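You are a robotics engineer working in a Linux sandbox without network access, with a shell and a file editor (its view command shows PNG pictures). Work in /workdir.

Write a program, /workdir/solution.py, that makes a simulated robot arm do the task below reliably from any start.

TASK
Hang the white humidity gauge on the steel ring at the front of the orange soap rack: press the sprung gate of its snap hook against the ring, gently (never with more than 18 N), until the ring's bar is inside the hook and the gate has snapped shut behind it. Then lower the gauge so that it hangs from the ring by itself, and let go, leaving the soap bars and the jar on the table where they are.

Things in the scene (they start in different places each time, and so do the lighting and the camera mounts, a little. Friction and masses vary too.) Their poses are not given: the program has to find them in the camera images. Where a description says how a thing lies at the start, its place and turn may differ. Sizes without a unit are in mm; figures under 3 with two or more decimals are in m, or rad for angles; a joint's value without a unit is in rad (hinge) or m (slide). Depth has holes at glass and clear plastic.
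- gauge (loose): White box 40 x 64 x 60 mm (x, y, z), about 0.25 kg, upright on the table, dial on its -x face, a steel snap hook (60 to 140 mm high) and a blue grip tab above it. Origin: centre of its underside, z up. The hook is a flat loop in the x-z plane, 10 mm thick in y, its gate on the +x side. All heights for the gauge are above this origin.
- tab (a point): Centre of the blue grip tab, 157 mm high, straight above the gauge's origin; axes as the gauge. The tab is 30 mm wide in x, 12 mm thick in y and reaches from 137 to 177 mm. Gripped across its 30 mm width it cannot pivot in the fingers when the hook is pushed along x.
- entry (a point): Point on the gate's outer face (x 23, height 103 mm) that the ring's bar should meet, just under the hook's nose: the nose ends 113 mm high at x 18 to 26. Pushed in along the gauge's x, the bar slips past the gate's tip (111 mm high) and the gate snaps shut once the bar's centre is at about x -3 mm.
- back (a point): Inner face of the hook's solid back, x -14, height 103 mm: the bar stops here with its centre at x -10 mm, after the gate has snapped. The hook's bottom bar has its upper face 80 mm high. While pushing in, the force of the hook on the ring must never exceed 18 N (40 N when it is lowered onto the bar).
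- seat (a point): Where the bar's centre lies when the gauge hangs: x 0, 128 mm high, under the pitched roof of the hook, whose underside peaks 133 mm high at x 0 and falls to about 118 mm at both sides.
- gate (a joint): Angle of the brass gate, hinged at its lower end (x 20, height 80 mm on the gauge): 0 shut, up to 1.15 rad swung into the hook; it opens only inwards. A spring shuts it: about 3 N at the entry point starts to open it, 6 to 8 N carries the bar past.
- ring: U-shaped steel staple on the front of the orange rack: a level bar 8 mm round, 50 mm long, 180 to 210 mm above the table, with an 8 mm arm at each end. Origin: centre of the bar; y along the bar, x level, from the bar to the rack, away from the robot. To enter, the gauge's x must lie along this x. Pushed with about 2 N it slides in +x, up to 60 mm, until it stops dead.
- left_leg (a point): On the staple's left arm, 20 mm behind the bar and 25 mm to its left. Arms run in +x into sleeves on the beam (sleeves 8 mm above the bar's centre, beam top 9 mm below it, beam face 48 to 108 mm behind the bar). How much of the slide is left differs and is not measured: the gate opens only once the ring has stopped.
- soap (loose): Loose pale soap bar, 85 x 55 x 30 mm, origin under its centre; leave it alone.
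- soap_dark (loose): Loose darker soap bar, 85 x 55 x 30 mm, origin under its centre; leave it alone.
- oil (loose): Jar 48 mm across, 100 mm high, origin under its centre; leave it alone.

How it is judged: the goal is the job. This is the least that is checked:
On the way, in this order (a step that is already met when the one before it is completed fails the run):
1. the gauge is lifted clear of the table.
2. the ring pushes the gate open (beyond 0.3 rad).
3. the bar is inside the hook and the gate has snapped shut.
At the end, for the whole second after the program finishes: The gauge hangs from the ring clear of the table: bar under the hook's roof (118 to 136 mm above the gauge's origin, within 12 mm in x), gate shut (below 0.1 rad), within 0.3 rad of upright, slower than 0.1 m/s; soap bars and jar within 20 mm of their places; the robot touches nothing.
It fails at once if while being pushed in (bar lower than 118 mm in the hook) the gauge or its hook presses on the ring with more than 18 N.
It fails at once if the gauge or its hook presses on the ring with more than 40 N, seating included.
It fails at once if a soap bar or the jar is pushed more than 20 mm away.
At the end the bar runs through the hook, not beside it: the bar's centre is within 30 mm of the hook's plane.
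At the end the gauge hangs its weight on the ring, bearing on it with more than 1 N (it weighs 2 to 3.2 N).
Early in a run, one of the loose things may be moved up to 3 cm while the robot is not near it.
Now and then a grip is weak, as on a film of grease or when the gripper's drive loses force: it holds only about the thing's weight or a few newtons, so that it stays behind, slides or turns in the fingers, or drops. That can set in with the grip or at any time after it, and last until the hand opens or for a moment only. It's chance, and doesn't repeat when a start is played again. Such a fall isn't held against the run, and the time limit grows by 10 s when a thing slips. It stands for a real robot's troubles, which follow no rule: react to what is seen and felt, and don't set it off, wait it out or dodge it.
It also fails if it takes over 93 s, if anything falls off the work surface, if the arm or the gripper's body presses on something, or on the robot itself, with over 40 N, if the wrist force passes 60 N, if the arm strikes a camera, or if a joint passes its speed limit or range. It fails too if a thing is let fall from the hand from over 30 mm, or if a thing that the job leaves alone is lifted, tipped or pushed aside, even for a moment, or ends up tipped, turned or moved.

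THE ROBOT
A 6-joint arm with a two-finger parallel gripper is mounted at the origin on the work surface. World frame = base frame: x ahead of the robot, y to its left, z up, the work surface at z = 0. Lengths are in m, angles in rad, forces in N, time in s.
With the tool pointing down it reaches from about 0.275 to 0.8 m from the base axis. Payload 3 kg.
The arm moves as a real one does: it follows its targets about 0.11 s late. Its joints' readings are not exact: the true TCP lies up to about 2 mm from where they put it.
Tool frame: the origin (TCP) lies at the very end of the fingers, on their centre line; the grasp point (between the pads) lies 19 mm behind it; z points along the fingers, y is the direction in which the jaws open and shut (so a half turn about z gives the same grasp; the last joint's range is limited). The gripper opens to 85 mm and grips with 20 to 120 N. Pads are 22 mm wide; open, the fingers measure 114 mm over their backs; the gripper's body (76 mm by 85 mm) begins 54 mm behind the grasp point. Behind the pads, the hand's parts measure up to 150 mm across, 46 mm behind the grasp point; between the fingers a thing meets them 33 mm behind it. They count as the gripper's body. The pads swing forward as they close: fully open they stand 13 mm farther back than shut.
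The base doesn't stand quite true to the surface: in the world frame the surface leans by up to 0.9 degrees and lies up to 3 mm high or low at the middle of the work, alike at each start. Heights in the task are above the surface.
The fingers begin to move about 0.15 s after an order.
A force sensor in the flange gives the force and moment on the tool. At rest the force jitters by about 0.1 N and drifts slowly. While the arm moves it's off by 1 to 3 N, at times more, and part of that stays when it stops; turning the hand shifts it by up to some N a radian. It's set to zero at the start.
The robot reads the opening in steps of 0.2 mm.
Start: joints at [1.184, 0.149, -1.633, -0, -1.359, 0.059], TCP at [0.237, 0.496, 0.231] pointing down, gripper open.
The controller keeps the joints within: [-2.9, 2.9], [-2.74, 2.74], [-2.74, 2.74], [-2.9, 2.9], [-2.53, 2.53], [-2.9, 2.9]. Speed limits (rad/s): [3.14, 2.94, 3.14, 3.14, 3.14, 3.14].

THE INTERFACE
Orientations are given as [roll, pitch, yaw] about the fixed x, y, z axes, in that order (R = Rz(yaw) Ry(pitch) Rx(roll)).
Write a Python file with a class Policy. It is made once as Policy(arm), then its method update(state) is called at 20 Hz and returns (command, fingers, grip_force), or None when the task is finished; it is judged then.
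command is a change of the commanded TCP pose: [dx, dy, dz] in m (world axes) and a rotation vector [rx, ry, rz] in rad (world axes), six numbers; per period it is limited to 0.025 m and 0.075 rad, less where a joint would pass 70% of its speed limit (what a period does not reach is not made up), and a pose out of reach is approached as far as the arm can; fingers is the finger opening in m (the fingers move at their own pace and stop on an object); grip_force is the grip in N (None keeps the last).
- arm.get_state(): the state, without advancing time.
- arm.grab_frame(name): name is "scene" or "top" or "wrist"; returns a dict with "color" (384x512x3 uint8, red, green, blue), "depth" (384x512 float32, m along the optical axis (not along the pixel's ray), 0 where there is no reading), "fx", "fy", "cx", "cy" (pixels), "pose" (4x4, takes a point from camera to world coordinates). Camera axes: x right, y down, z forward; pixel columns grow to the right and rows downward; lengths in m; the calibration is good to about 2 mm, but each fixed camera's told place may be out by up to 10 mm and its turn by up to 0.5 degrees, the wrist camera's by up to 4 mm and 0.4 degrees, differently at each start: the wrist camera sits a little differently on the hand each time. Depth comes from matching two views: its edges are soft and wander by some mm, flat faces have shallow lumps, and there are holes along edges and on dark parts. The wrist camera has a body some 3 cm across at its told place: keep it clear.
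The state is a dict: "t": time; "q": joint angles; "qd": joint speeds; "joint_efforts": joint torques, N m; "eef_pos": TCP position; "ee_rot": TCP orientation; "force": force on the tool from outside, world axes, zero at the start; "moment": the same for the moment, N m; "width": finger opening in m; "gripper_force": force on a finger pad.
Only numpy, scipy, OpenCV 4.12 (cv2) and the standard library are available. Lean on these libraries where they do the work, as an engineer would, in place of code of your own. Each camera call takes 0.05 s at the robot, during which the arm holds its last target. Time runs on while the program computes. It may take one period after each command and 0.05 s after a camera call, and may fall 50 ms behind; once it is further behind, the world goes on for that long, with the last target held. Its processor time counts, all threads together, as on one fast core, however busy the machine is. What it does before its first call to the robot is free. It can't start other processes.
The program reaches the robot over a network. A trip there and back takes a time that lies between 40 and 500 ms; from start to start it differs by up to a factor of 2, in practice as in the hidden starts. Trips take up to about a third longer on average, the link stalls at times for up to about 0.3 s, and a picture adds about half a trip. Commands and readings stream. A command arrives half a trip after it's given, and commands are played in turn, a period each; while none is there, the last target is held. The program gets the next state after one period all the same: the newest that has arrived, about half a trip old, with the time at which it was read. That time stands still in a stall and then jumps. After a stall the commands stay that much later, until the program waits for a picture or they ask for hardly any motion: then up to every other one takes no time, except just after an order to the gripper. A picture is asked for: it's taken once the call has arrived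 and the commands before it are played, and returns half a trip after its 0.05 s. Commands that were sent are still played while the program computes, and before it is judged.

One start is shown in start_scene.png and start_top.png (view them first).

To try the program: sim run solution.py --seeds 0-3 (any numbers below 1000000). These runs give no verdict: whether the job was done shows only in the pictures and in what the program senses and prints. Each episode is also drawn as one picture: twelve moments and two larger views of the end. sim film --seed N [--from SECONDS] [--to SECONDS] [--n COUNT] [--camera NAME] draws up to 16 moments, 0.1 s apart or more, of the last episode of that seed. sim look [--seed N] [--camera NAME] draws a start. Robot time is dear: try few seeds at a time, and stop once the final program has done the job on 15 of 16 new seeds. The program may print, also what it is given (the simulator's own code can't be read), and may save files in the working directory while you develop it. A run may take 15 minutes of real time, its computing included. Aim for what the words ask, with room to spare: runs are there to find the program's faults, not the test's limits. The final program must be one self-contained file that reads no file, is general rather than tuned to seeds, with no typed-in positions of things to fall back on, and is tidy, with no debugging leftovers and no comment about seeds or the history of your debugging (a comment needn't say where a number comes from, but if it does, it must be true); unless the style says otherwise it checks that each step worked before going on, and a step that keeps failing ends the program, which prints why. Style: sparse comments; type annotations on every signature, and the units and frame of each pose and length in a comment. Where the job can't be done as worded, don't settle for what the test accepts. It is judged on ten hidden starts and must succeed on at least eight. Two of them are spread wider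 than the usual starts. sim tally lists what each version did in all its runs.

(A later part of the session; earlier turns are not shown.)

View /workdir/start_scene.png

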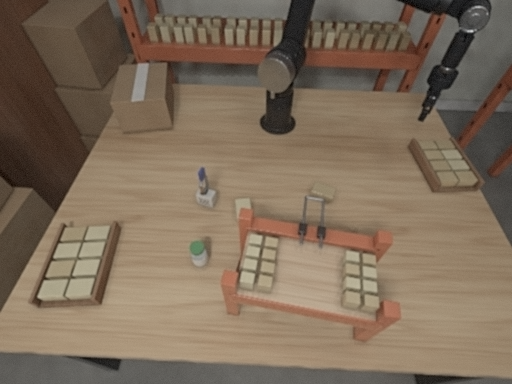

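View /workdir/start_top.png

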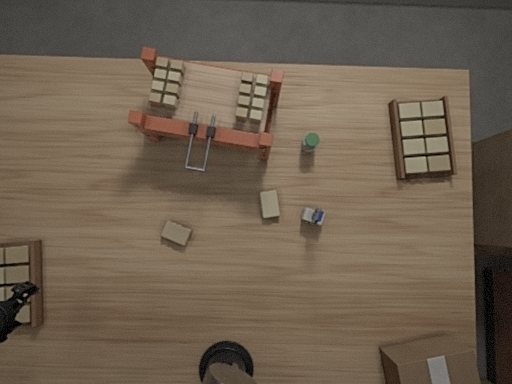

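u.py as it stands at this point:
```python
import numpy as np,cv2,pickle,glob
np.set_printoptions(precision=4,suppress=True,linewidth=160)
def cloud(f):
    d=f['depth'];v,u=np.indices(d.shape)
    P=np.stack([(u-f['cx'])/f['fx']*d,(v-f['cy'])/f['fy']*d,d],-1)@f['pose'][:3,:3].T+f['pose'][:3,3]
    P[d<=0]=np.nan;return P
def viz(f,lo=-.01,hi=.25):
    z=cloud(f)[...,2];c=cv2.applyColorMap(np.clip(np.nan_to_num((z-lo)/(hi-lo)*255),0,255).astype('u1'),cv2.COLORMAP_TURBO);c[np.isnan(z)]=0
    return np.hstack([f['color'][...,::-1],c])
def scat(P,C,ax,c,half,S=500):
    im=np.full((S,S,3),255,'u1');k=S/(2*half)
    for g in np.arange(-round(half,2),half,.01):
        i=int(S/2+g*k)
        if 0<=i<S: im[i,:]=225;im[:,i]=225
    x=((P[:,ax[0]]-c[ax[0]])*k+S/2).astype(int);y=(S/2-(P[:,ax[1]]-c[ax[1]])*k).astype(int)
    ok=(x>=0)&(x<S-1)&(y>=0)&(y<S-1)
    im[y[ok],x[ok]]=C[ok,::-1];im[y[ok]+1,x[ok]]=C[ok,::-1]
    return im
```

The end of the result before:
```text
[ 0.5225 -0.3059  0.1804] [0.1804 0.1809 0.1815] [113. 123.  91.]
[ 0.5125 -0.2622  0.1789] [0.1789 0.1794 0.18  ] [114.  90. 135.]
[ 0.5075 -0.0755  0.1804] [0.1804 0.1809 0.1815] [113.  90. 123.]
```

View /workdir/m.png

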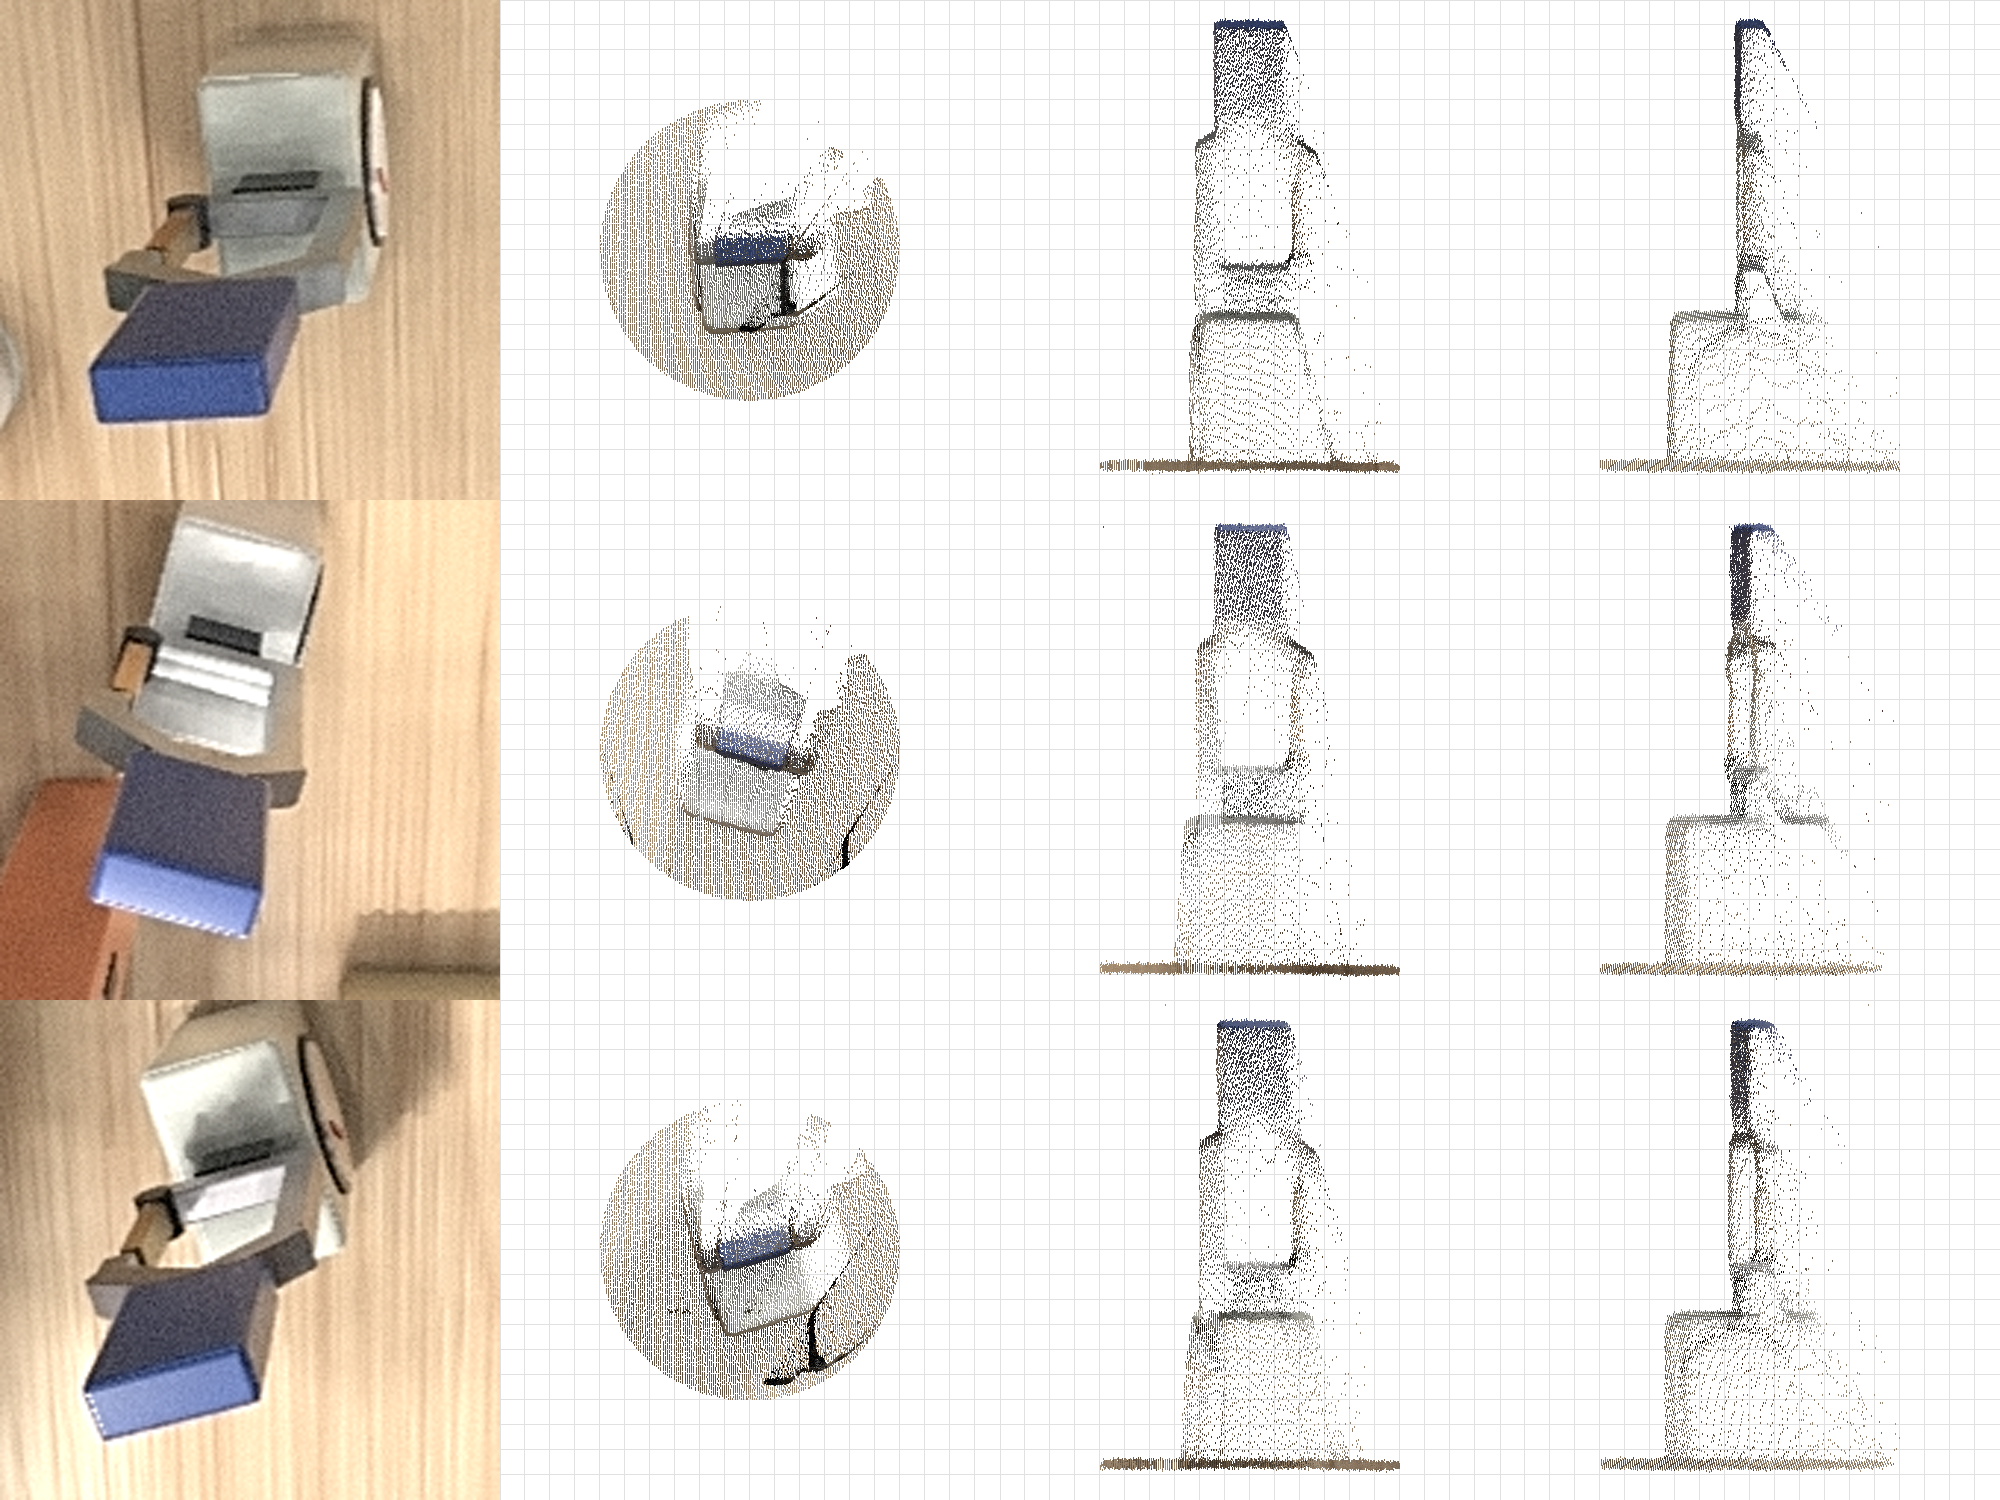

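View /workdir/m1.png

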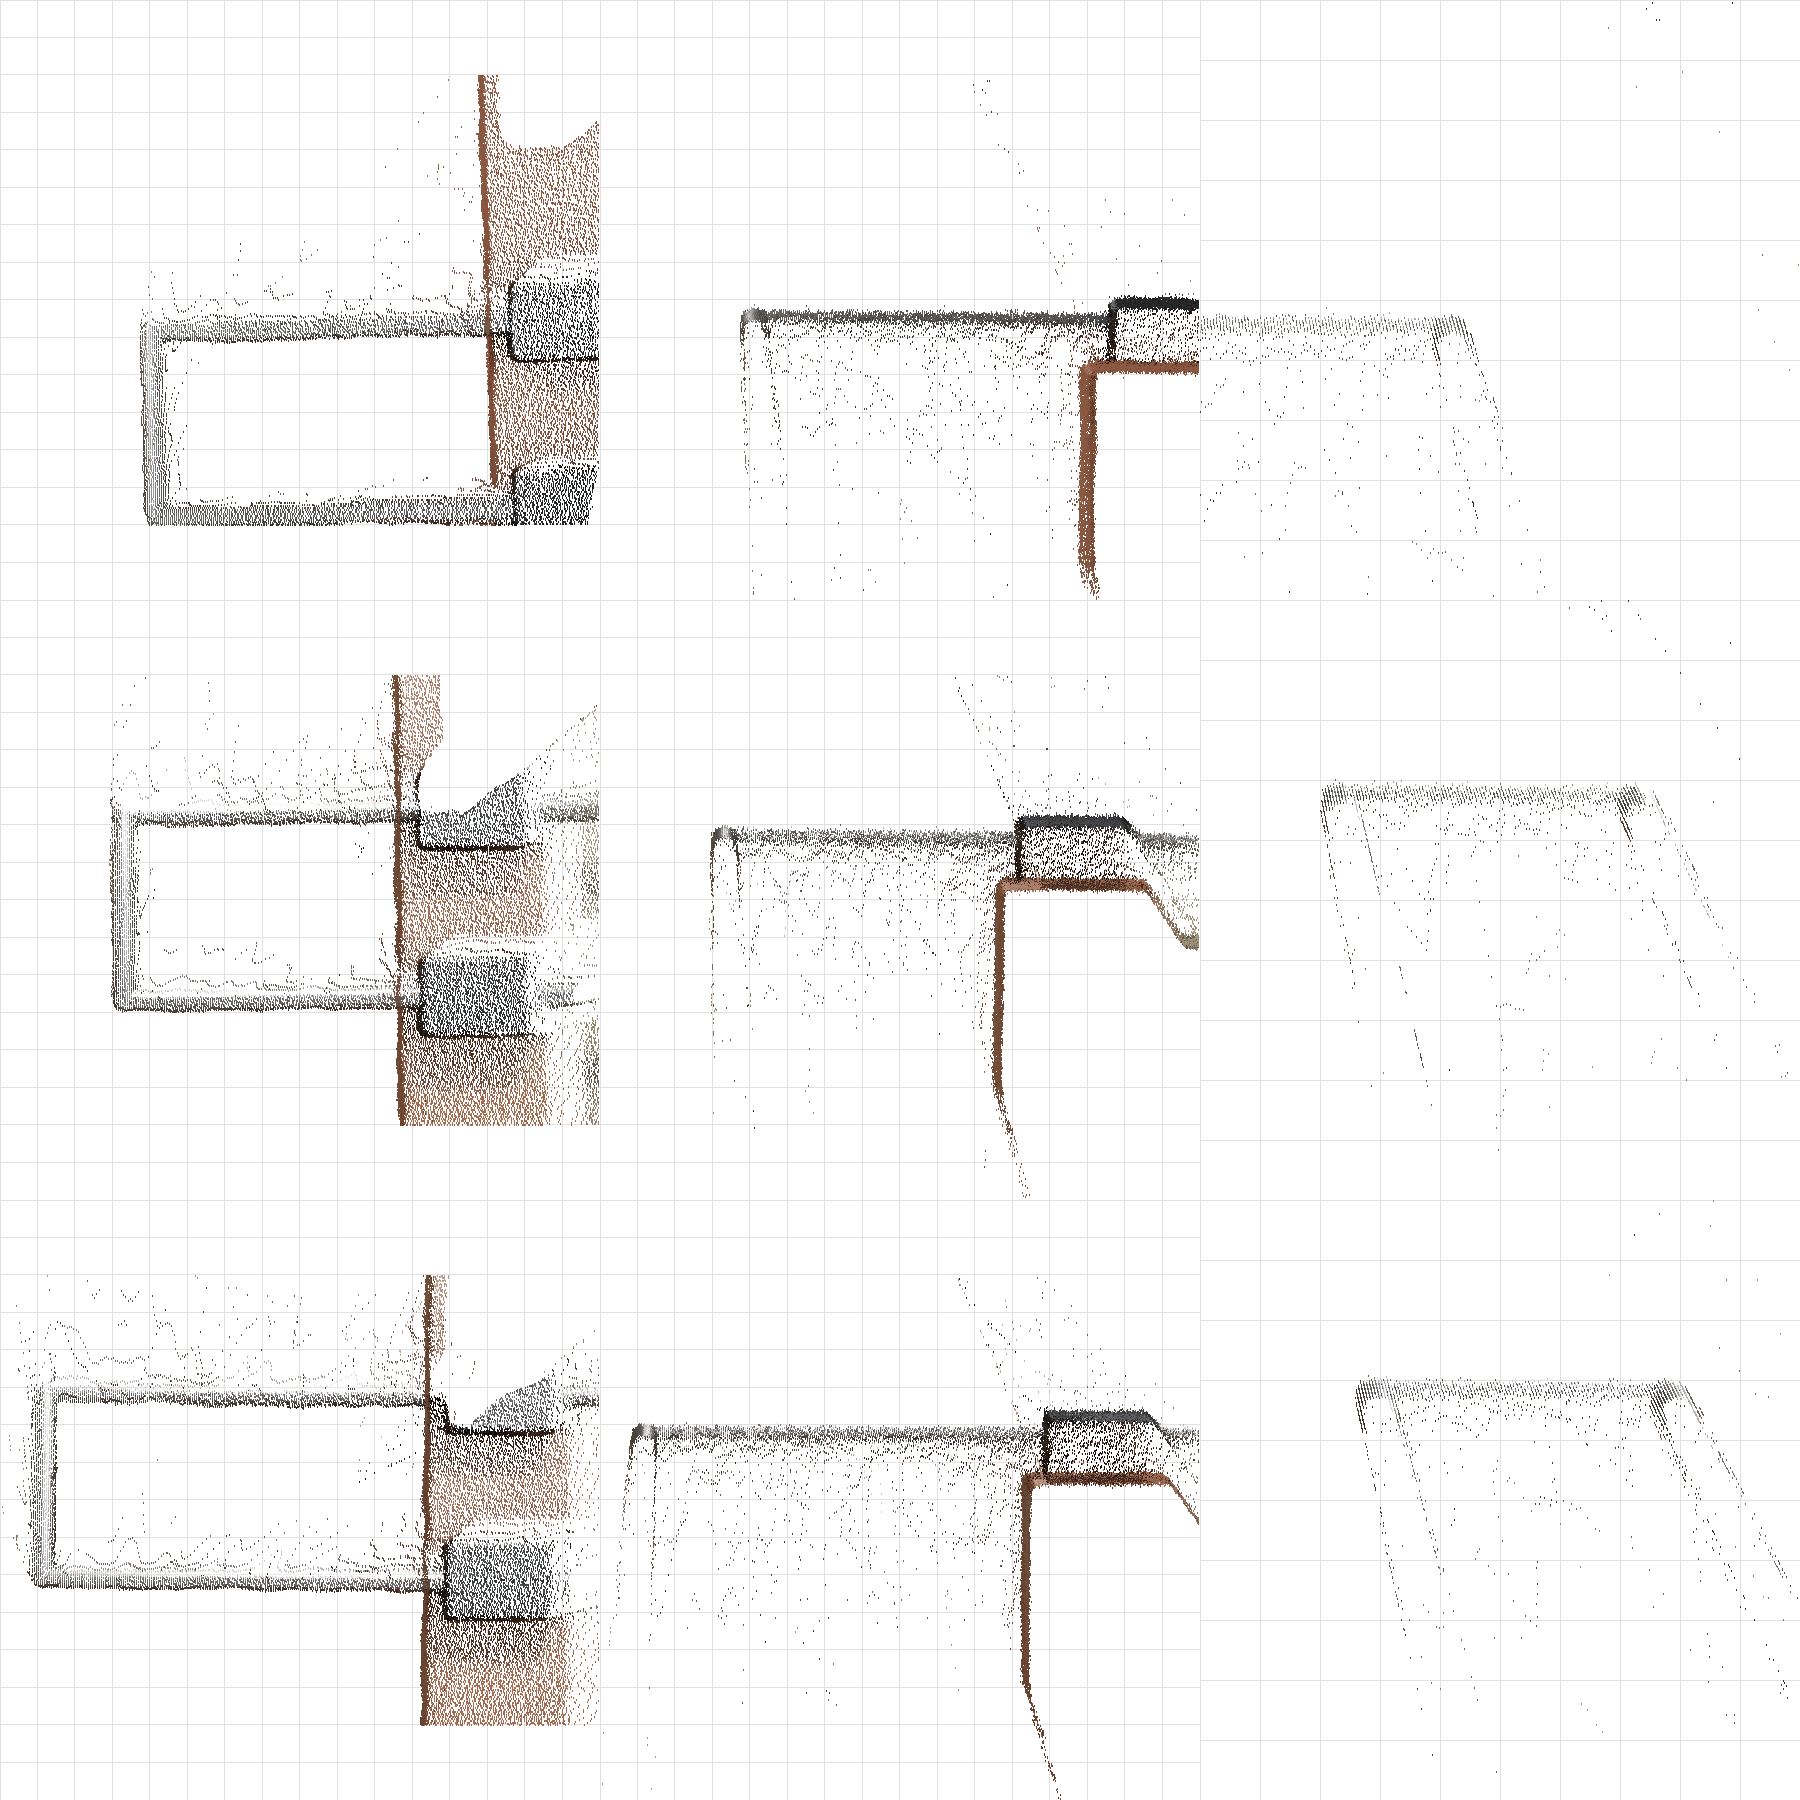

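```bash
cd /workdir; cat > t1.py <<'E'
from u import *
import time
from scipy.optimize import least_squares
from scipy import ndimage as ni
from scipy.spatial.transform import Rotation as Ro
B=np.array([[0,30,20,32,30,0],[0,66,12,5,6,0],[-1,76,21,5,4,0],[-18,100,4,5,26,0],[20,95.5,3,4,15.5,0],[22,119,4,5,6,0],[0,157,15,6,20,0],[12,129.5,15,5,3.5,550],[-10,130.5,13,5,3.5,-550]])/1e3
def sdf(p):
    dx=p[:,0,None]-B[:,0];dz=p[:,2,None]-B[:,1];c,s=np.cos(B[:,5]),np.sin(B[:,5])
    q=np.stack([abs(c*dx-s*dz)-B[:,2],abs(p[:,1,None])-B[:,3],abs(s*dx+c*dz)-B[:,4]])
    return (np.linalg.norm(np.maximum(q,0),axis=0)+np.minimum(q.max(0),0)).min(1)
def fit(P,o,yaw):
    f=lambda v:sdf(Ro.from_euler('xyz',v[3:]*10).inv().apply(P-v[:3]))
    r=least_squares(f,np.r_[o,0,0,yaw/10],loss='cauchy',f_scale=.001,max_nfev=25,ftol=1e-4);return r
A=[];C=[]
for n in sorted(glob.glob('d/w_*')):
  l,fr=pickle.load(open(n,'rb'))
  for k in('g1','g2','g3'):
    f=fr[k];P=cloud(f);h=cv2.cvtColor(f['color'],cv2.COLOR_RGB2HSV)
    b=(h[...,0]>100)&(h[...,0]<130)&(h[...,1]>60)&(P[...,2]>.17)&(P[...,2]<.2)
    c,wh,a=cv2.minAreaRect(P[b][:,:2].astype('f4'));a=np.radians(a)+(wh[1]>wh[0])*np.pi/2;a=(a+np.pi/2)%np.pi-np.pi/2
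    d=f['depth'];edge=cv2.morphologyEx(cv2.medianBlur(d,3),cv2.MORPH_GRADIENT,np.ones((3,3)))
    m=(np.linalg.norm(P[...,:2]-c,axis=-1)<.045)&(P[...,2]>.012)&(P[...,2]<.19)&(edge<.008)
    t=time.time();rs=[fit(P[m][::3],np.r_[c,.003],a+j) for j in(0,np.pi)]
    print(k,m.sum(),round(a,3),[(r.x[:3],r.x[3:]*10,round(r.cost*1e6),round(np.mean(abs(r.fun)<.0015),2)) for r in rs],round(time.time()-t,2))
    v=rs[0].x;A.append(Ro.from_euler('xyz',v[3:]*10).inv().apply(P[m]-v[:3]));C.append(f['color'][m])
A=np.vstack(A);C=np.vstack(C);C2=np.where((abs(sdf(A))>.0012)[:,None],np.where(sdf(A)[:,None]>0,[255,0,0],[0,200,0]),C).astype('u1')
cv2.imwrite('m.png',np.hstack([scat(A,C,(0,2),[0,0,.09],.1,1100)[:,330:770],scat(A,C2,(0,2),[0,0,.09],.1,1100)[:,330:770],scat(A,C2,(1,2),[0,0,.09],.1,1100)[:,300:800]]))
E
python3 t1.py
```

View /workdir/m.png

```text
g1 2926 0.079 [(array([ 0.5222, -0.3048,  0.0033]), array([-0.0058,  0.0061,  0.0735]), 203, np.float64(0.93)), (array([ 0.5225, -0.3046,  0.0033]), array([ 0.0049, -0.005 ,  3.2201]), 203, np.float64(0.92))] 0.07
g2 6414 0.064 [(array([ 0.5209, -0.3057,  0.0036]), array([-0.0068,  0.0149,  0.0535]), 328, np.float64(0.96)), (array([ 0.5215, -0.3058,  0.0036]), array([ 0.0073, -0.0121,  3.2124]), 373, np.float64(0.94))] 0.17
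g3 6261 0.088 [(array([ 0.5208, -0.3057,  0.0034]), array([-0.0066,  0.0144,  0.0429]), 364, np.float64(0.94)), (array([ 0.5214, -0.3053,  0.0034]), array([ 0.0043, -0.0113,  3.2021]), 382, np.float64(0.93))] 0.12
g1 3194 -0.261 [(array([ 0.5127, -0.2608,  0.0021]), array([-0.0095,  0.0043, -0.2782]), 187, np.float64(0.94)), (array([ 0.5124, -0.2608,  0.0021]), array([ 0.0101, -0.0135,  2.8691]), 180, np.float64(0.95))] 0.06
g2 7075 -0.297 [(array([ 0.5126, -0.2616,  0.0022]), array([-0.0105, -0.0035, -0.2693]), 327, np.float64(0.97)), (array([ 0.5128, -0.2617,  0.0021]), array([ 0.0104, -0.0109,  2.8867]), 349, np.float64(0.96))] 0.14
g3 6610 -0.33 [(array([ 0.5113, -0.2618,  0.002 ]), array([-0.0148,  0.0077, -0.2759]), 339, np.float64(0.96)), (array([ 0.5119, -0.2621,  0.002 ]), array([ 0.0149, -0.0151,  2.8839]), 345, np.float64(0.96))] 0.11
g1 2819 0.292 [(array([ 0.5085, -0.0746,  0.0038]), array([-0.0114,  0.0056,  0.303 ]), 180, np.float64(0.94)), (array([ 0.5089, -0.0743,  0.0037]), array([ 0.0102, -0.0052,  3.4437]), 178, np.float64(0.94))] 0.06
g2 6274 0.305 [(array([ 0.5077, -0.0747,  0.0038]), array([-0.0046,  0.0115,  0.2666]), 328, np.float64(0.96)), (array([ 0.5081, -0.0743,  0.0038]), array([ 0.0031, -0.0102,  3.4245]), 386, np.float64(0.93))] 0.17
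g3 6138 0.272 [(array([ 0.5074, -0.0752,  0.0035]), array([-0.0091,  0.0142,  0.2748]), 334, np.float64(0.95)), (array([ 0.5084, -0.0746,  0.0035]), array([ 0.007 , -0.0082,  3.424 ]), 378, np.float64(0.93))] 0.1
```

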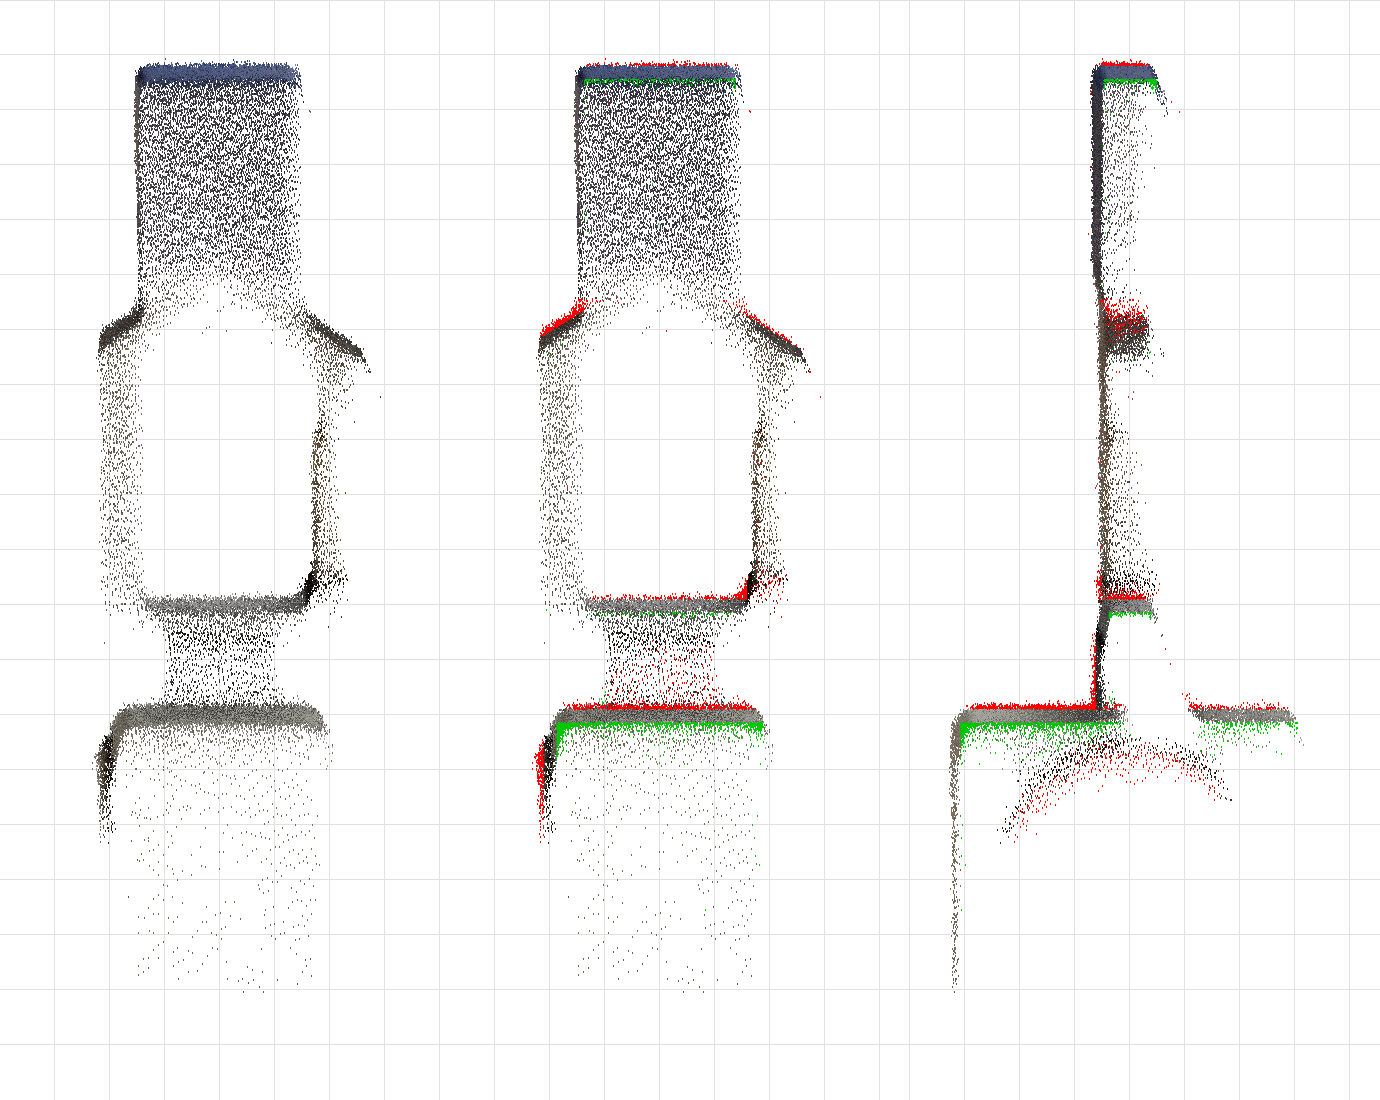

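```bash
cd /workdir; cat > solution.py <<'E'
"""Hang the humidity gauge on the soap rack's ring.

Lengths are in m, angles in rad, forces in N, times in s. A pose is a 4x4 matrix
that takes points from the named thing's frame to the world, unless noted.
"""
from collections.abc import Callable, Generator
from dataclasses import dataclass
from typing import Any

import cv2
import numpy as np
from scipy import ndimage
from scipy.optimize import least_squares
from scipy.spatial.transform import Rotation

Array = np.ndarray
Steps = Generator[Array, None, Any]

PERIOD = 0.05
UP = np.array([0.0, 0.0, 1.0])

GAUGE_BOXES = np.array([
    [0.000, 0.0300, 0.020, 0.032, 0.0300, 0.00],
    [0.000, 0.0660, 0.011, 0.006, 0.0060, 0.00],
    [0.000, 0.0760, 0.022, 0.005, 0.0040, 0.00],
    [-0.018, 0.1000, 0.004, 0.005, 0.0260, 0.00],
    [0.020, 0.0955, 0.003, 0.004, 0.0155, 0.00],
    [0.022, 0.1190, 0.004, 0.005, 0.0060, 0.00],
    [0.012, 0.1300, 0.015, 0.005, 0.0035, 0.55],
    [-0.010, 0.1315, 0.013, 0.005, 0.0035, -0.55],
    [0.000, 0.1570, 0.015, 0.006, 0.0200, 0.00],
])
TAB_TOP = 0.177
GRIP_HEIGHT = 0.142
ENTRY_HEIGHT = 0.104
STOP_GAP = 0.048
GRIP_FORCE = 80.0
OPENING = 0.056


class Failure(Exception):
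    """A step did not work."""


def pose(position: Any = (0, 0, 0), angles: Any = (0, 0, 0)) -> Array:
    matrix = np.eye(4)
    matrix[:3, :3] = Rotation.from_euler("xyz", angles).as_matrix()
    matrix[:3, 3] = position
    return matrix


def inverse(matrix: Array) -> Array:
    return np.linalg.inv(matrix)


def apply(matrix: Array, points: Any) -> Array:
    return np.asarray(points) @ matrix[:3, :3].T + matrix[:3, 3]


def heading(matrix: Array) -> float:
    return float(np.arctan2(matrix[1, 0], matrix[0, 0]))


def largest(mask: Array) -> Array:
    labels, count = ndimage.label(mask, np.ones((3, 3)))
    return labels == 1 + np.argmax(np.bincount(labels.ravel())[1:]) if count else mask


def rectangle(points: Array) -> tuple[Array, float, float]:
    centre, size, degrees = cv2.minAreaRect(points[:, :2].astype(np.float32))
    angle = np.radians(degrees) + (size[1] > size[0]) * np.pi / 2
    return np.array(centre), min(size), (angle + np.pi / 2) % np.pi - np.pi / 2


class View:
    def __init__(self, frame: dict[str, Any]) -> None:
        depth = frame["depth"]
        row, col = np.indices(depth.shape)
        rays = np.stack([(col - frame["cx"]) / frame["fx"], (row - frame["cy"]) / frame["fy"],
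                         np.ones(depth.shape)], axis=-1)
        self.camera = frame["pose"]
        self.points = apply(self.camera, rays * depth[..., None])
        self.valid = depth > 0
        step = cv2.morphologyEx(cv2.medianBlur(depth, 3), cv2.MORPH_GRADIENT, np.ones((3, 3)))
        self.sharp = self.valid & (step < 0.008)
        hue, saturation, _ = cv2.split(cv2.cvtColor(frame["color"], cv2.COLOR_RGB2HSV))
        self.blue = self.valid & (hue > 100) & (hue < 130) & (saturation > 60)
        self.orange = self.valid & ((hue < 11) | (hue > 175)) & (saturation > 100)


def thin(points: Array, count: int) -> Array:
    return points[::max(1, len(points) // count)]


def gauge_distance(points: Array) -> Array:
    x, z, half_x, half_y, half_z, pitch = GAUGE_BOXES.T
    dx, dz = points[:, :1] - x, points[:, 2:] - z
    cos, sin = np.cos(pitch), np.sin(pitch)
    excess = np.stack([abs(cos * dx - sin * dz) - half_x, abs(points[:, 1:2]) - half_y,
                       abs(sin * dx + cos * dz) - half_z])
    return (np.linalg.norm(np.maximum(excess, 0), axis=0) + np.minimum(excess.max(0), 0)).min(1)


def staple_distance(points: Array) -> Array:
    x, y, z = points[:, 0], abs(points[:, 1]) - 0.025, points[:, 2]
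    bar = np.hypot(x, np.maximum(y, 0))
    arm = np.hypot(np.minimum(x, 0), y)
    return np.hypot(np.minimum(bar, arm), z) - 0.004


def fit_gauge(points: Array, guess: Array) -> tuple[Array, float]:
    local = apply(inverse(guess), thin(points, 900))

    def change(v: Array) -> Array:
        return pose(v[:3] + 0.1 * UP, 10 * v[3:]) @ pose(-0.1 * UP)

    def residual(v: Array) -> Array:
        return gauge_distance(apply(inverse(change(v)), local))

    v = np.zeros(6)
    for scale in (0.004, 0.001):
        fit = least_squares(residual, v, loss="cauchy", f_scale=scale, max_nfev=15, ftol=1e-3)
        v = fit.x
    return guess @ change(v), float(np.mean(abs(fit.fun) < 0.002))


def face_gate(points: Array, gauge: Array) -> Array:
    local = apply(inverse(gauge), points)
    hook = local[(local[:, 2] > 0.085) & (local[:, 2] < 0.13) & (abs(local[:, 1]) < 0.008)]
    flip = pose(angles=(0, 0, np.pi))
    misfit = [np.clip(gauge_distance(p), 0, 0.003).mean() for p in (hook, apply(flip, hook))]
    print("side", len(hook), np.array(misfit) * 1e3)
    return gauge if misfit[0] <= misfit[1] else gauge @ flip


@dataclass
class Ring:
    bar: Array
    gap: float

    @property
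    def stopped(self) -> Array:
        return self.bar @ pose((self.gap - STOP_GAP, 0, 0))


def fit_ring(staple: Array, beam: Array, guess: Ring) -> Ring:
    staple, beam = (apply(inverse(guess.bar), thin(p, 700)) for p in (staple, beam))

    def change(v: Array) -> Array:
        return pose(v[:3], (0, 10 * v[3], 10 * v[4]))

    def residual(v: Array) -> Array:
        back = inverse(change(v))
        x, _, z = apply(back, beam).T
        return np.r_[staple_distance(apply(back, staple)), np.maximum(guess.gap + v[5] - x, z + 0.009)]

    v = np.zeros(6)
    for scale in (0.004, 0.001):
        fit = least_squares(residual, v, loss="cauchy", f_scale=scale, max_nfev=15, ftol=1e-3)
        v = fit.x
    print("ring", len(staple), len(beam), v * 1e3, np.mean(abs(fit.fun) < 0.002))
    return Ring(guess.bar @ change(v), guess.gap + v[5])


def find_rack(view: View) -> Array:
    x, _, z = np.moveaxis(view.points, -1, 0)
    raised = ndimage.binary_opening(ndimage.binary_closing(view.valid & (z > 0.13) & (z < 0.28) & (x > 0.3)), iterations=3)
    rack = largest(raised) & view.valid
    centre, depth, along = rectangle(view.points[rack])
    return pose((*centre, 0), (0, 0, along % np.pi - np.pi / 2)) @ pose((-depth / 2, 0, 0))


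def find_ring(view: View, front: Array) -> Ring:
    local = apply(inverse(front), view.points)
    x, y, z = np.moveaxis(local, -1, 0)
    near = view.sharp & (abs(y) < 0.09) & (z > 0.12) & (z < 0.23) & (x < 0.05) & (x > -0.15)
    beam = near & view.orange
    face, top = np.percentile(x[beam], 10), np.percentile(z[beam], 80)
    staple = near & (x < face - 0.01) & (abs(z - top - 0.011) < 0.008)
    tip = np.percentile(x[staple], 2) + 0.002
    guess = Ring(front @ pose((tip, np.percentile(y[staple], (5, 95)).mean(), top + 0.009)), face - tip)
    return fit_ring(view.points[staple], view.points[beam & (x < face + 0.025)], guess)


def track_ring(view: View, ring: Ring, free: Array) -> Ring:
    local = apply(inverse(ring.bar), view.points[free])
    x, y, z = local.T
    orange = view.orange[free]
    staple = (staple_distance(local) < 0.008) & (x < ring.gap - 0.005) & ~orange
    beam = orange & (abs(y) < 0.09) & (abs(z + 0.03) < 0.03) & (abs(x - ring.gap - 0.005) < 0.02)
    return fit_ring(view.points[free][staple], view.points[free][beam], ring)


class Policy:
    def __init__(self, arm: Any) -> None:
        self.arm = arm
        self.state = arm.get_state()
        self.target = self.tool()
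        self.opening = 0.085
        self.grip = GRIP_FORCE
        self.steps = self.job()

    def update(self, state: dict[str, Any]) -> tuple[Array, float, float] | None:
        self.state = state
        try:
            return next(self.steps), self.opening, self.grip
        except StopIteration:
            return None
        except Failure as failure:
            print(f"Giving up: {failure}")
            return None

    def tool(self) -> Array:
        return pose(self.state["eef_pos"], self.state["ee_rot"])

    def wait(self, seconds: float) -> Steps:
        for _ in range(round(seconds / PERIOD)):
            yield np.zeros(6)

    def move(self, goal: Array, speed: float = 0.35, stop: Callable[[], bool] | None = None) -> Steps:
        shift = goal[:3, 3] - self.target[:3, 3]
        turn = Rotation.from_matrix(goal[:3, :3] @ self.target[:3, :3].T).as_rotvec()
        distance, angle = np.linalg.norm(shift), np.linalg.norm(turn)
        ramp = min(0.5, 0.1 + 1.5 * speed)
        count = int((max(distance / speed, angle / 1.2) + ramp) / PERIOD) + 1
        ticks = np.arange(count) + 0.5
        shares = np.minimum(np.minimum(ticks, count - ticks), ramp / PERIOD)
        for share in shares / shares.sum():
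            if stop and stop():
                return False
            self.target[:3, 3] += share * shift
            self.target[:3, :3] = Rotation.from_rotvec(share * turn).as_matrix() @ self.target[:3, :3]
            yield share * np.r_[shift, turn]
        return True

    def look(self, camera: str = "wrist") -> Generator[Array, None, View]:
        yield from self.wait(0.25)
        return View(self.arm.grab_frame(camera))

    def fingers(self, opening: float) -> Steps:
        self.opening = opening
        yield from self.wait(1.6)

    def in_hand(self, view: View, held: Array) -> tuple[Array, Array]:
        tool = view.camera @ inverse(self.mount)
        _, y, z = np.moveaxis(apply(inverse(tool), view.points), -1, 0)
        free = view.sharp & ((z > 0.004) | ((abs(y) < 0.010) & (z > -0.04)))
        points = view.points[free]
        local = apply(inverse(tool @ held), points)
        near = np.all(abs(local - 0.09 * UP) < (0.035, 0.045, 0.1), axis=1) & (points[:, 2] > 0.015)
        near &= (local[:, 2] < 0.08) | (abs(local[:, 1]) < 0.008)
        gauge, quality = fit_gauge(points[near], tool @ held)
        new = inverse(tool) @ gauge
        d = inverse(held) @ new
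        print("held", near.sum(), quality, (apply(d, 0.104 * UP) - 0.104 * UP) * 1e3, Rotation.from_matrix(d[:3, :3]).as_rotvec(), self.state["width"])
        local = apply(inverse(gauge), view.points)
        free &= ~np.all(abs(local - 0.09 * UP) < (0.028, 0.009, 0.1), axis=-1)
        return new, free

    def job(self) -> Steps:
        self.mount = inverse(self.tool()) @ self.arm.grab_frame("wrist")["pose"]
        top = View(self.arm.grab_frame("top"))
        front = find_rack(top)
        z = top.points[..., 2]
        tab = np.median(top.points[largest(top.blue & (z > 0.1) & (z < 0.2) & (top.points[..., 0] > 0.2))], axis=0)
        hand = pose(angles=(np.pi, 0, -np.pi / 2))
        yield from self.move(pose(self.target[:3, 3] + 0.08 * UP, (np.pi, 0, 0.6)))
        yield from self.move(front @ pose((-0.055, 0, 0.29)) @ hand)
        ring = find_ring((yield from self.look()), front)
        print(ring)
        yield from self.move(pose((tab[0], tab[1] - 0.02, 0.26)) @ hand)
        view = yield from self.look()
        z = view.points[..., 2]
        cap = view.points[largest(view.blue & (z > 0.165) & (z < 0.19))]
        centre, _, yaw = rectangle(cap)
        gauge = pose((*centre, np.median(cap[:, 2]) - TAB_TOP), (0, 0, yaw))
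        yield from self.move(gauge @ pose((0.01, -0.02, 0.205)) @ hand)
        view = yield from self.look()
        local = apply(inverse(gauge), view.points)
        points = view.points[view.sharp & np.all(abs(local - 0.098 * UP) < (0.035, 0.045, 0.088), axis=-1)]
        gauge, quality = fit_gauge(points, gauge)
        gauge = face_gate(points, gauge)
        print("gauge", quality, gauge)
        self.opening = OPENING
        grasp = gauge @ pose(GRIP_HEIGHT * UP) @ hand
        yield from self.move(pose(0.055 * UP) @ grasp)
        yield from self.move(grasp, 0.12)
        yield from self.fingers(0.0)
        held = inverse(grasp) @ gauge
        yield from self.move(pose(0.02 * UP) @ grasp, 0.1)
        held, _ = self.in_hand((yield from self.look()), held)
        yield from self.move(pose(0.125 * UP) @ grasp, 0.2)
        x, y, z = apply(inverse(ring.bar), self.target[:3, 3])
        yield from self.move(ring.bar @ pose((min(x, -0.06), y, z)) @ hand, 0.2)
        yield from self.move(ring.bar @ pose((-0.06, 0, z)) @ hand, 0.2)
        yield from self.move(ring.bar @ pose((-0.04, 0, -ENTRY_HEIGHT)) @ inverse(held), 0.1)
        view = yield from self.look()
        held, free = self.in_hand(view, held)
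        ring = track_ring(view, ring, free)
        yield from self.move(ring.bar @ pose((-0.035, 0, -ENTRY_HEIGHT)) @ inverse(held), 0.03)
        yield from self.wait(1)
        self.rest = self.state["force"].copy()
        yield from self.move(ring.stopped @ pose((-0.031, 0, -ENTRY_HEIGHT)) @ inverse(held), 0.025)
        view = yield from self.look()
        held, free = self.in_hand(view, held)
        ring = track_ring(view, Ring(ring.stopped @ pose((-0.004, 0, 0)), STOP_GAP + 0.004), free)
        print(ring.gap, apply(inverse(self.target @ held), ring.bar[:3, 3]))
        self.ring, self.held = ring, held
        hard = lambda: np.linalg.norm(self.state["force"] - self.rest) > 11
        yield from self.move(ring.stopped @ pose((0.0, 0, -ENTRY_HEIGHT)) @ inverse(held), 0.008, hard)
        yield from self.move(ring.stopped @ pose((0.012, 0, -ENTRY_HEIGHT)) @ inverse(held), 0.002, hard)
        yield from self.move(ring.stopped @ pose((0.006, 0, -ENTRY_HEIGHT)) @ inverse(held), 0.02)
        view = yield from self.look()
        held, free = self.in_hand(view, held)
        ring = track_ring(view, Ring(ring.stopped, STOP_GAP), free)
        print(ring.gap, apply(inverse(self.target @ held), ring.bar[:3, 3]))
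        yield from self.move(ring.bar @ pose((0.0, 0, -0.122)) @ inverse(held), 0.02)
        yield from self.wait(1)
        self.rest = self.state["force"].copy()
        yield from self.move(ring.bar @ pose((0.0, 0, -0.132)) @ inverse(held), 0.002, lambda: self.state["force"][2] - self.rest[2] > 3)
        yield from self.fingers(OPENING)
        yield from self.move(pose(0.06 * UP) @ self.target, 0.1)
        yield from self.look()
E
cat > devtail.py <<'E'

import pickle
np.set_printoptions(precision=4,suppress=True,linewidth=170)
class _Arm:
    def __init__(s,a): s.a=a;s.fr=[]
    def get_state(s): return s.a.get_state()
    def grab_frame(s,n):
        f=s.a.grab_frame(n);s.fr.append(dict(f,name=n,t=s.a.get_state()['t']));return f
_P=Policy
class Policy(_P):
    def __init__(s,a):
        s.log=[];super().__init__(_Arm(a))
    def update(s,st):
        r=None
        try:
            r=super().update(st);s.log.append(dict(st,target=s.target.copy(),opening=s.opening))
        finally:
            if r is None:
                top=[f for f in s.arm.fr if f['name']=='top'][0]
                n='d/r_%d.pk'%int(abs(top['pose'][0,3]*1e7));print('saved',n,'t',st['t'])
                pickle.dump((s.log,s.arm.fr,{k:(vars(v) if k=='ring' else v) for k,v in vars(s).items() if k in('ring','held','mount') and v is not None}),open(n,'wb'))
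        return r
E
cat solution.py devtail.py > dev.py; sim run dev.py --seeds 1-2
```

```text
seed 1: ran (43.63 s, 0.17 s of it while the program computed)
  peaks (forces smoothed over 0.04 s; joint_speed as a share of its limit): {'wrist_N': 12.06, 'joint_speed': 0.31}
  printed:
    ring 762 734 [ 0.5072  1.0933  0.4931  0.8906 -1.0024  0.1201] 0.982620320855615
    Ring(bar=array([[ 0.949 , -0.315 ,  0.0085,  0.5683],
           [ 0.315 ,  0.9491,  0.0028,  0.168 ],
           [-0.0089,  0.    ,  1.    ,  0.1823],
           [ 0.    ,  0.    ,  0.    ,  1.    ]]), gap=np.float64(0.09036015993159306))
    side 610 [0.2287 0.5954]
    gauge 0.9966960352422908 [[ 0.9985 -0.0528  0.0109  0.5216]
     [ 0.0527  0.9986  0.006  -0.3055]
     [-0.0111 -0.0054  0.9999  0.0035]
     [ 0.      0.      0.      1.    ]]
    held 12605 0.9955604883462819 [ 1.6802 -0.5745 -0.7128] [0.0022 0.0075 0.0014] 0.028829999999999998
    held 12614 0.9922308546059934 [ 0.604  -0.1209  0.0157] [-0.0013 -0.0009  0.0017] 0.028829999999999998
    ring 738 812 [-0.2557 -0.2259  0.3458  0.2099 -0.2006 -0.0367] 0.9993548387096775
    held 12880 0.9880434782608696 [-0.563   0.0206 -0.0473] [ 0.001   0.0061 -0.0051] 0.028829999999999998
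    ring 863 707 [-0.4415  0.012  -0.0568 -0.1721 -0.0297  0.4627] 0.9885350318471338
    0.052462733283224344 [0.0271 0.0001 0.1042]
    held 10860 0.969060773480663 [0.474  0.0385 0.0313] [-0.0004  0.0032  0.001 ] 0.028829999999999998
    ring 935 726 [-0.0746 -0.3199 -0.0283 -0.242   0.3129  0.0942] 0.9831426851294401
    0.04809415538800792 [-0.0065 -0.0004  0.1039]
    saved d/r_4255887.pk t 41.875
seed 2: ran (43.02 s, 0.05 s of it while the program computed)
  peaks (forces smoothed over 0.04 s; joint_speed as a share of its limit): {'wrist_N': 14.44, 'joint_speed': 0.31}
  printed:
    ring 787 732 [ 0.8997  1.3783 -0.0473  0.6155 -1.0346 -2.029 ] 0.9664252797893351
    Ring(bar=array([[ 1.    , -0.0054,  0.0062,  0.4646],
           [ 0.0054,  1.    ,  0.    ,  0.009 ],
           [-0.0062,  0.    ,  1.    ,  0.2041],
           [ 0.    ,  0.    ,  0.    ,  1.    ]]), gap=np.float64(0.07393622055723811))
    side 617 [0.3651 0.7366]
    gauge 0.9941463414634146 [[ 0.9608  0.2769  0.0108  0.5119]
     [-0.277   0.9608  0.0076 -0.261 ]
     [-0.0083 -0.0103  0.9999  0.0022]
     [ 0.      0.      0.      1.    ]]
    held 12642 0.9900332225913622 [-0.1818 -0.7006 -1.0718] [0.0021 0.0052 0.0012] 0.028829999999999998
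    held 12533 0.9937823834196892 [-0.2327  0.0336  0.0757] [-0.0008 -0.0034 -0.0008] 0.028829999999999998
    ring 773 710 [ 0.0765 -0.3327 -0.0577  0.9211  0.4702 -0.0431] 0.9986513823331086
    held 12690 0.9856670341786108 [-0.0127 -0.0634 -0.0205] [-0.0006  0.0038  0.002 ] 0.028829999999999998
    ring 879 717 [-0.1292  0.0756  0.1835 -0.7015 -0.2079 -0.0284] 0.9862155388471178
    0.05197155356873027 [0.0269 0.0001 0.1043]
    held 10941 0.9649122807017544 [ 0.0993  0.015  -0.0135] [ 0.0007  0.0011 -0.0048] 0.028829999999999998
    ring 859 727 [ 0.321   0.1688  0.212  -0.0042 -0.2725 -0.1334] 0.9823455233291298
    0.04786662250206138 [-0.0058  0.0001  0.1042]
    saved d/r_4405906.pk t 41.1417
seed 1 drawn, picture: /workdir/pics/film_7_1.png
seed 2 drawn, picture: /workdir/pics/film_7_2.png
2 run
```

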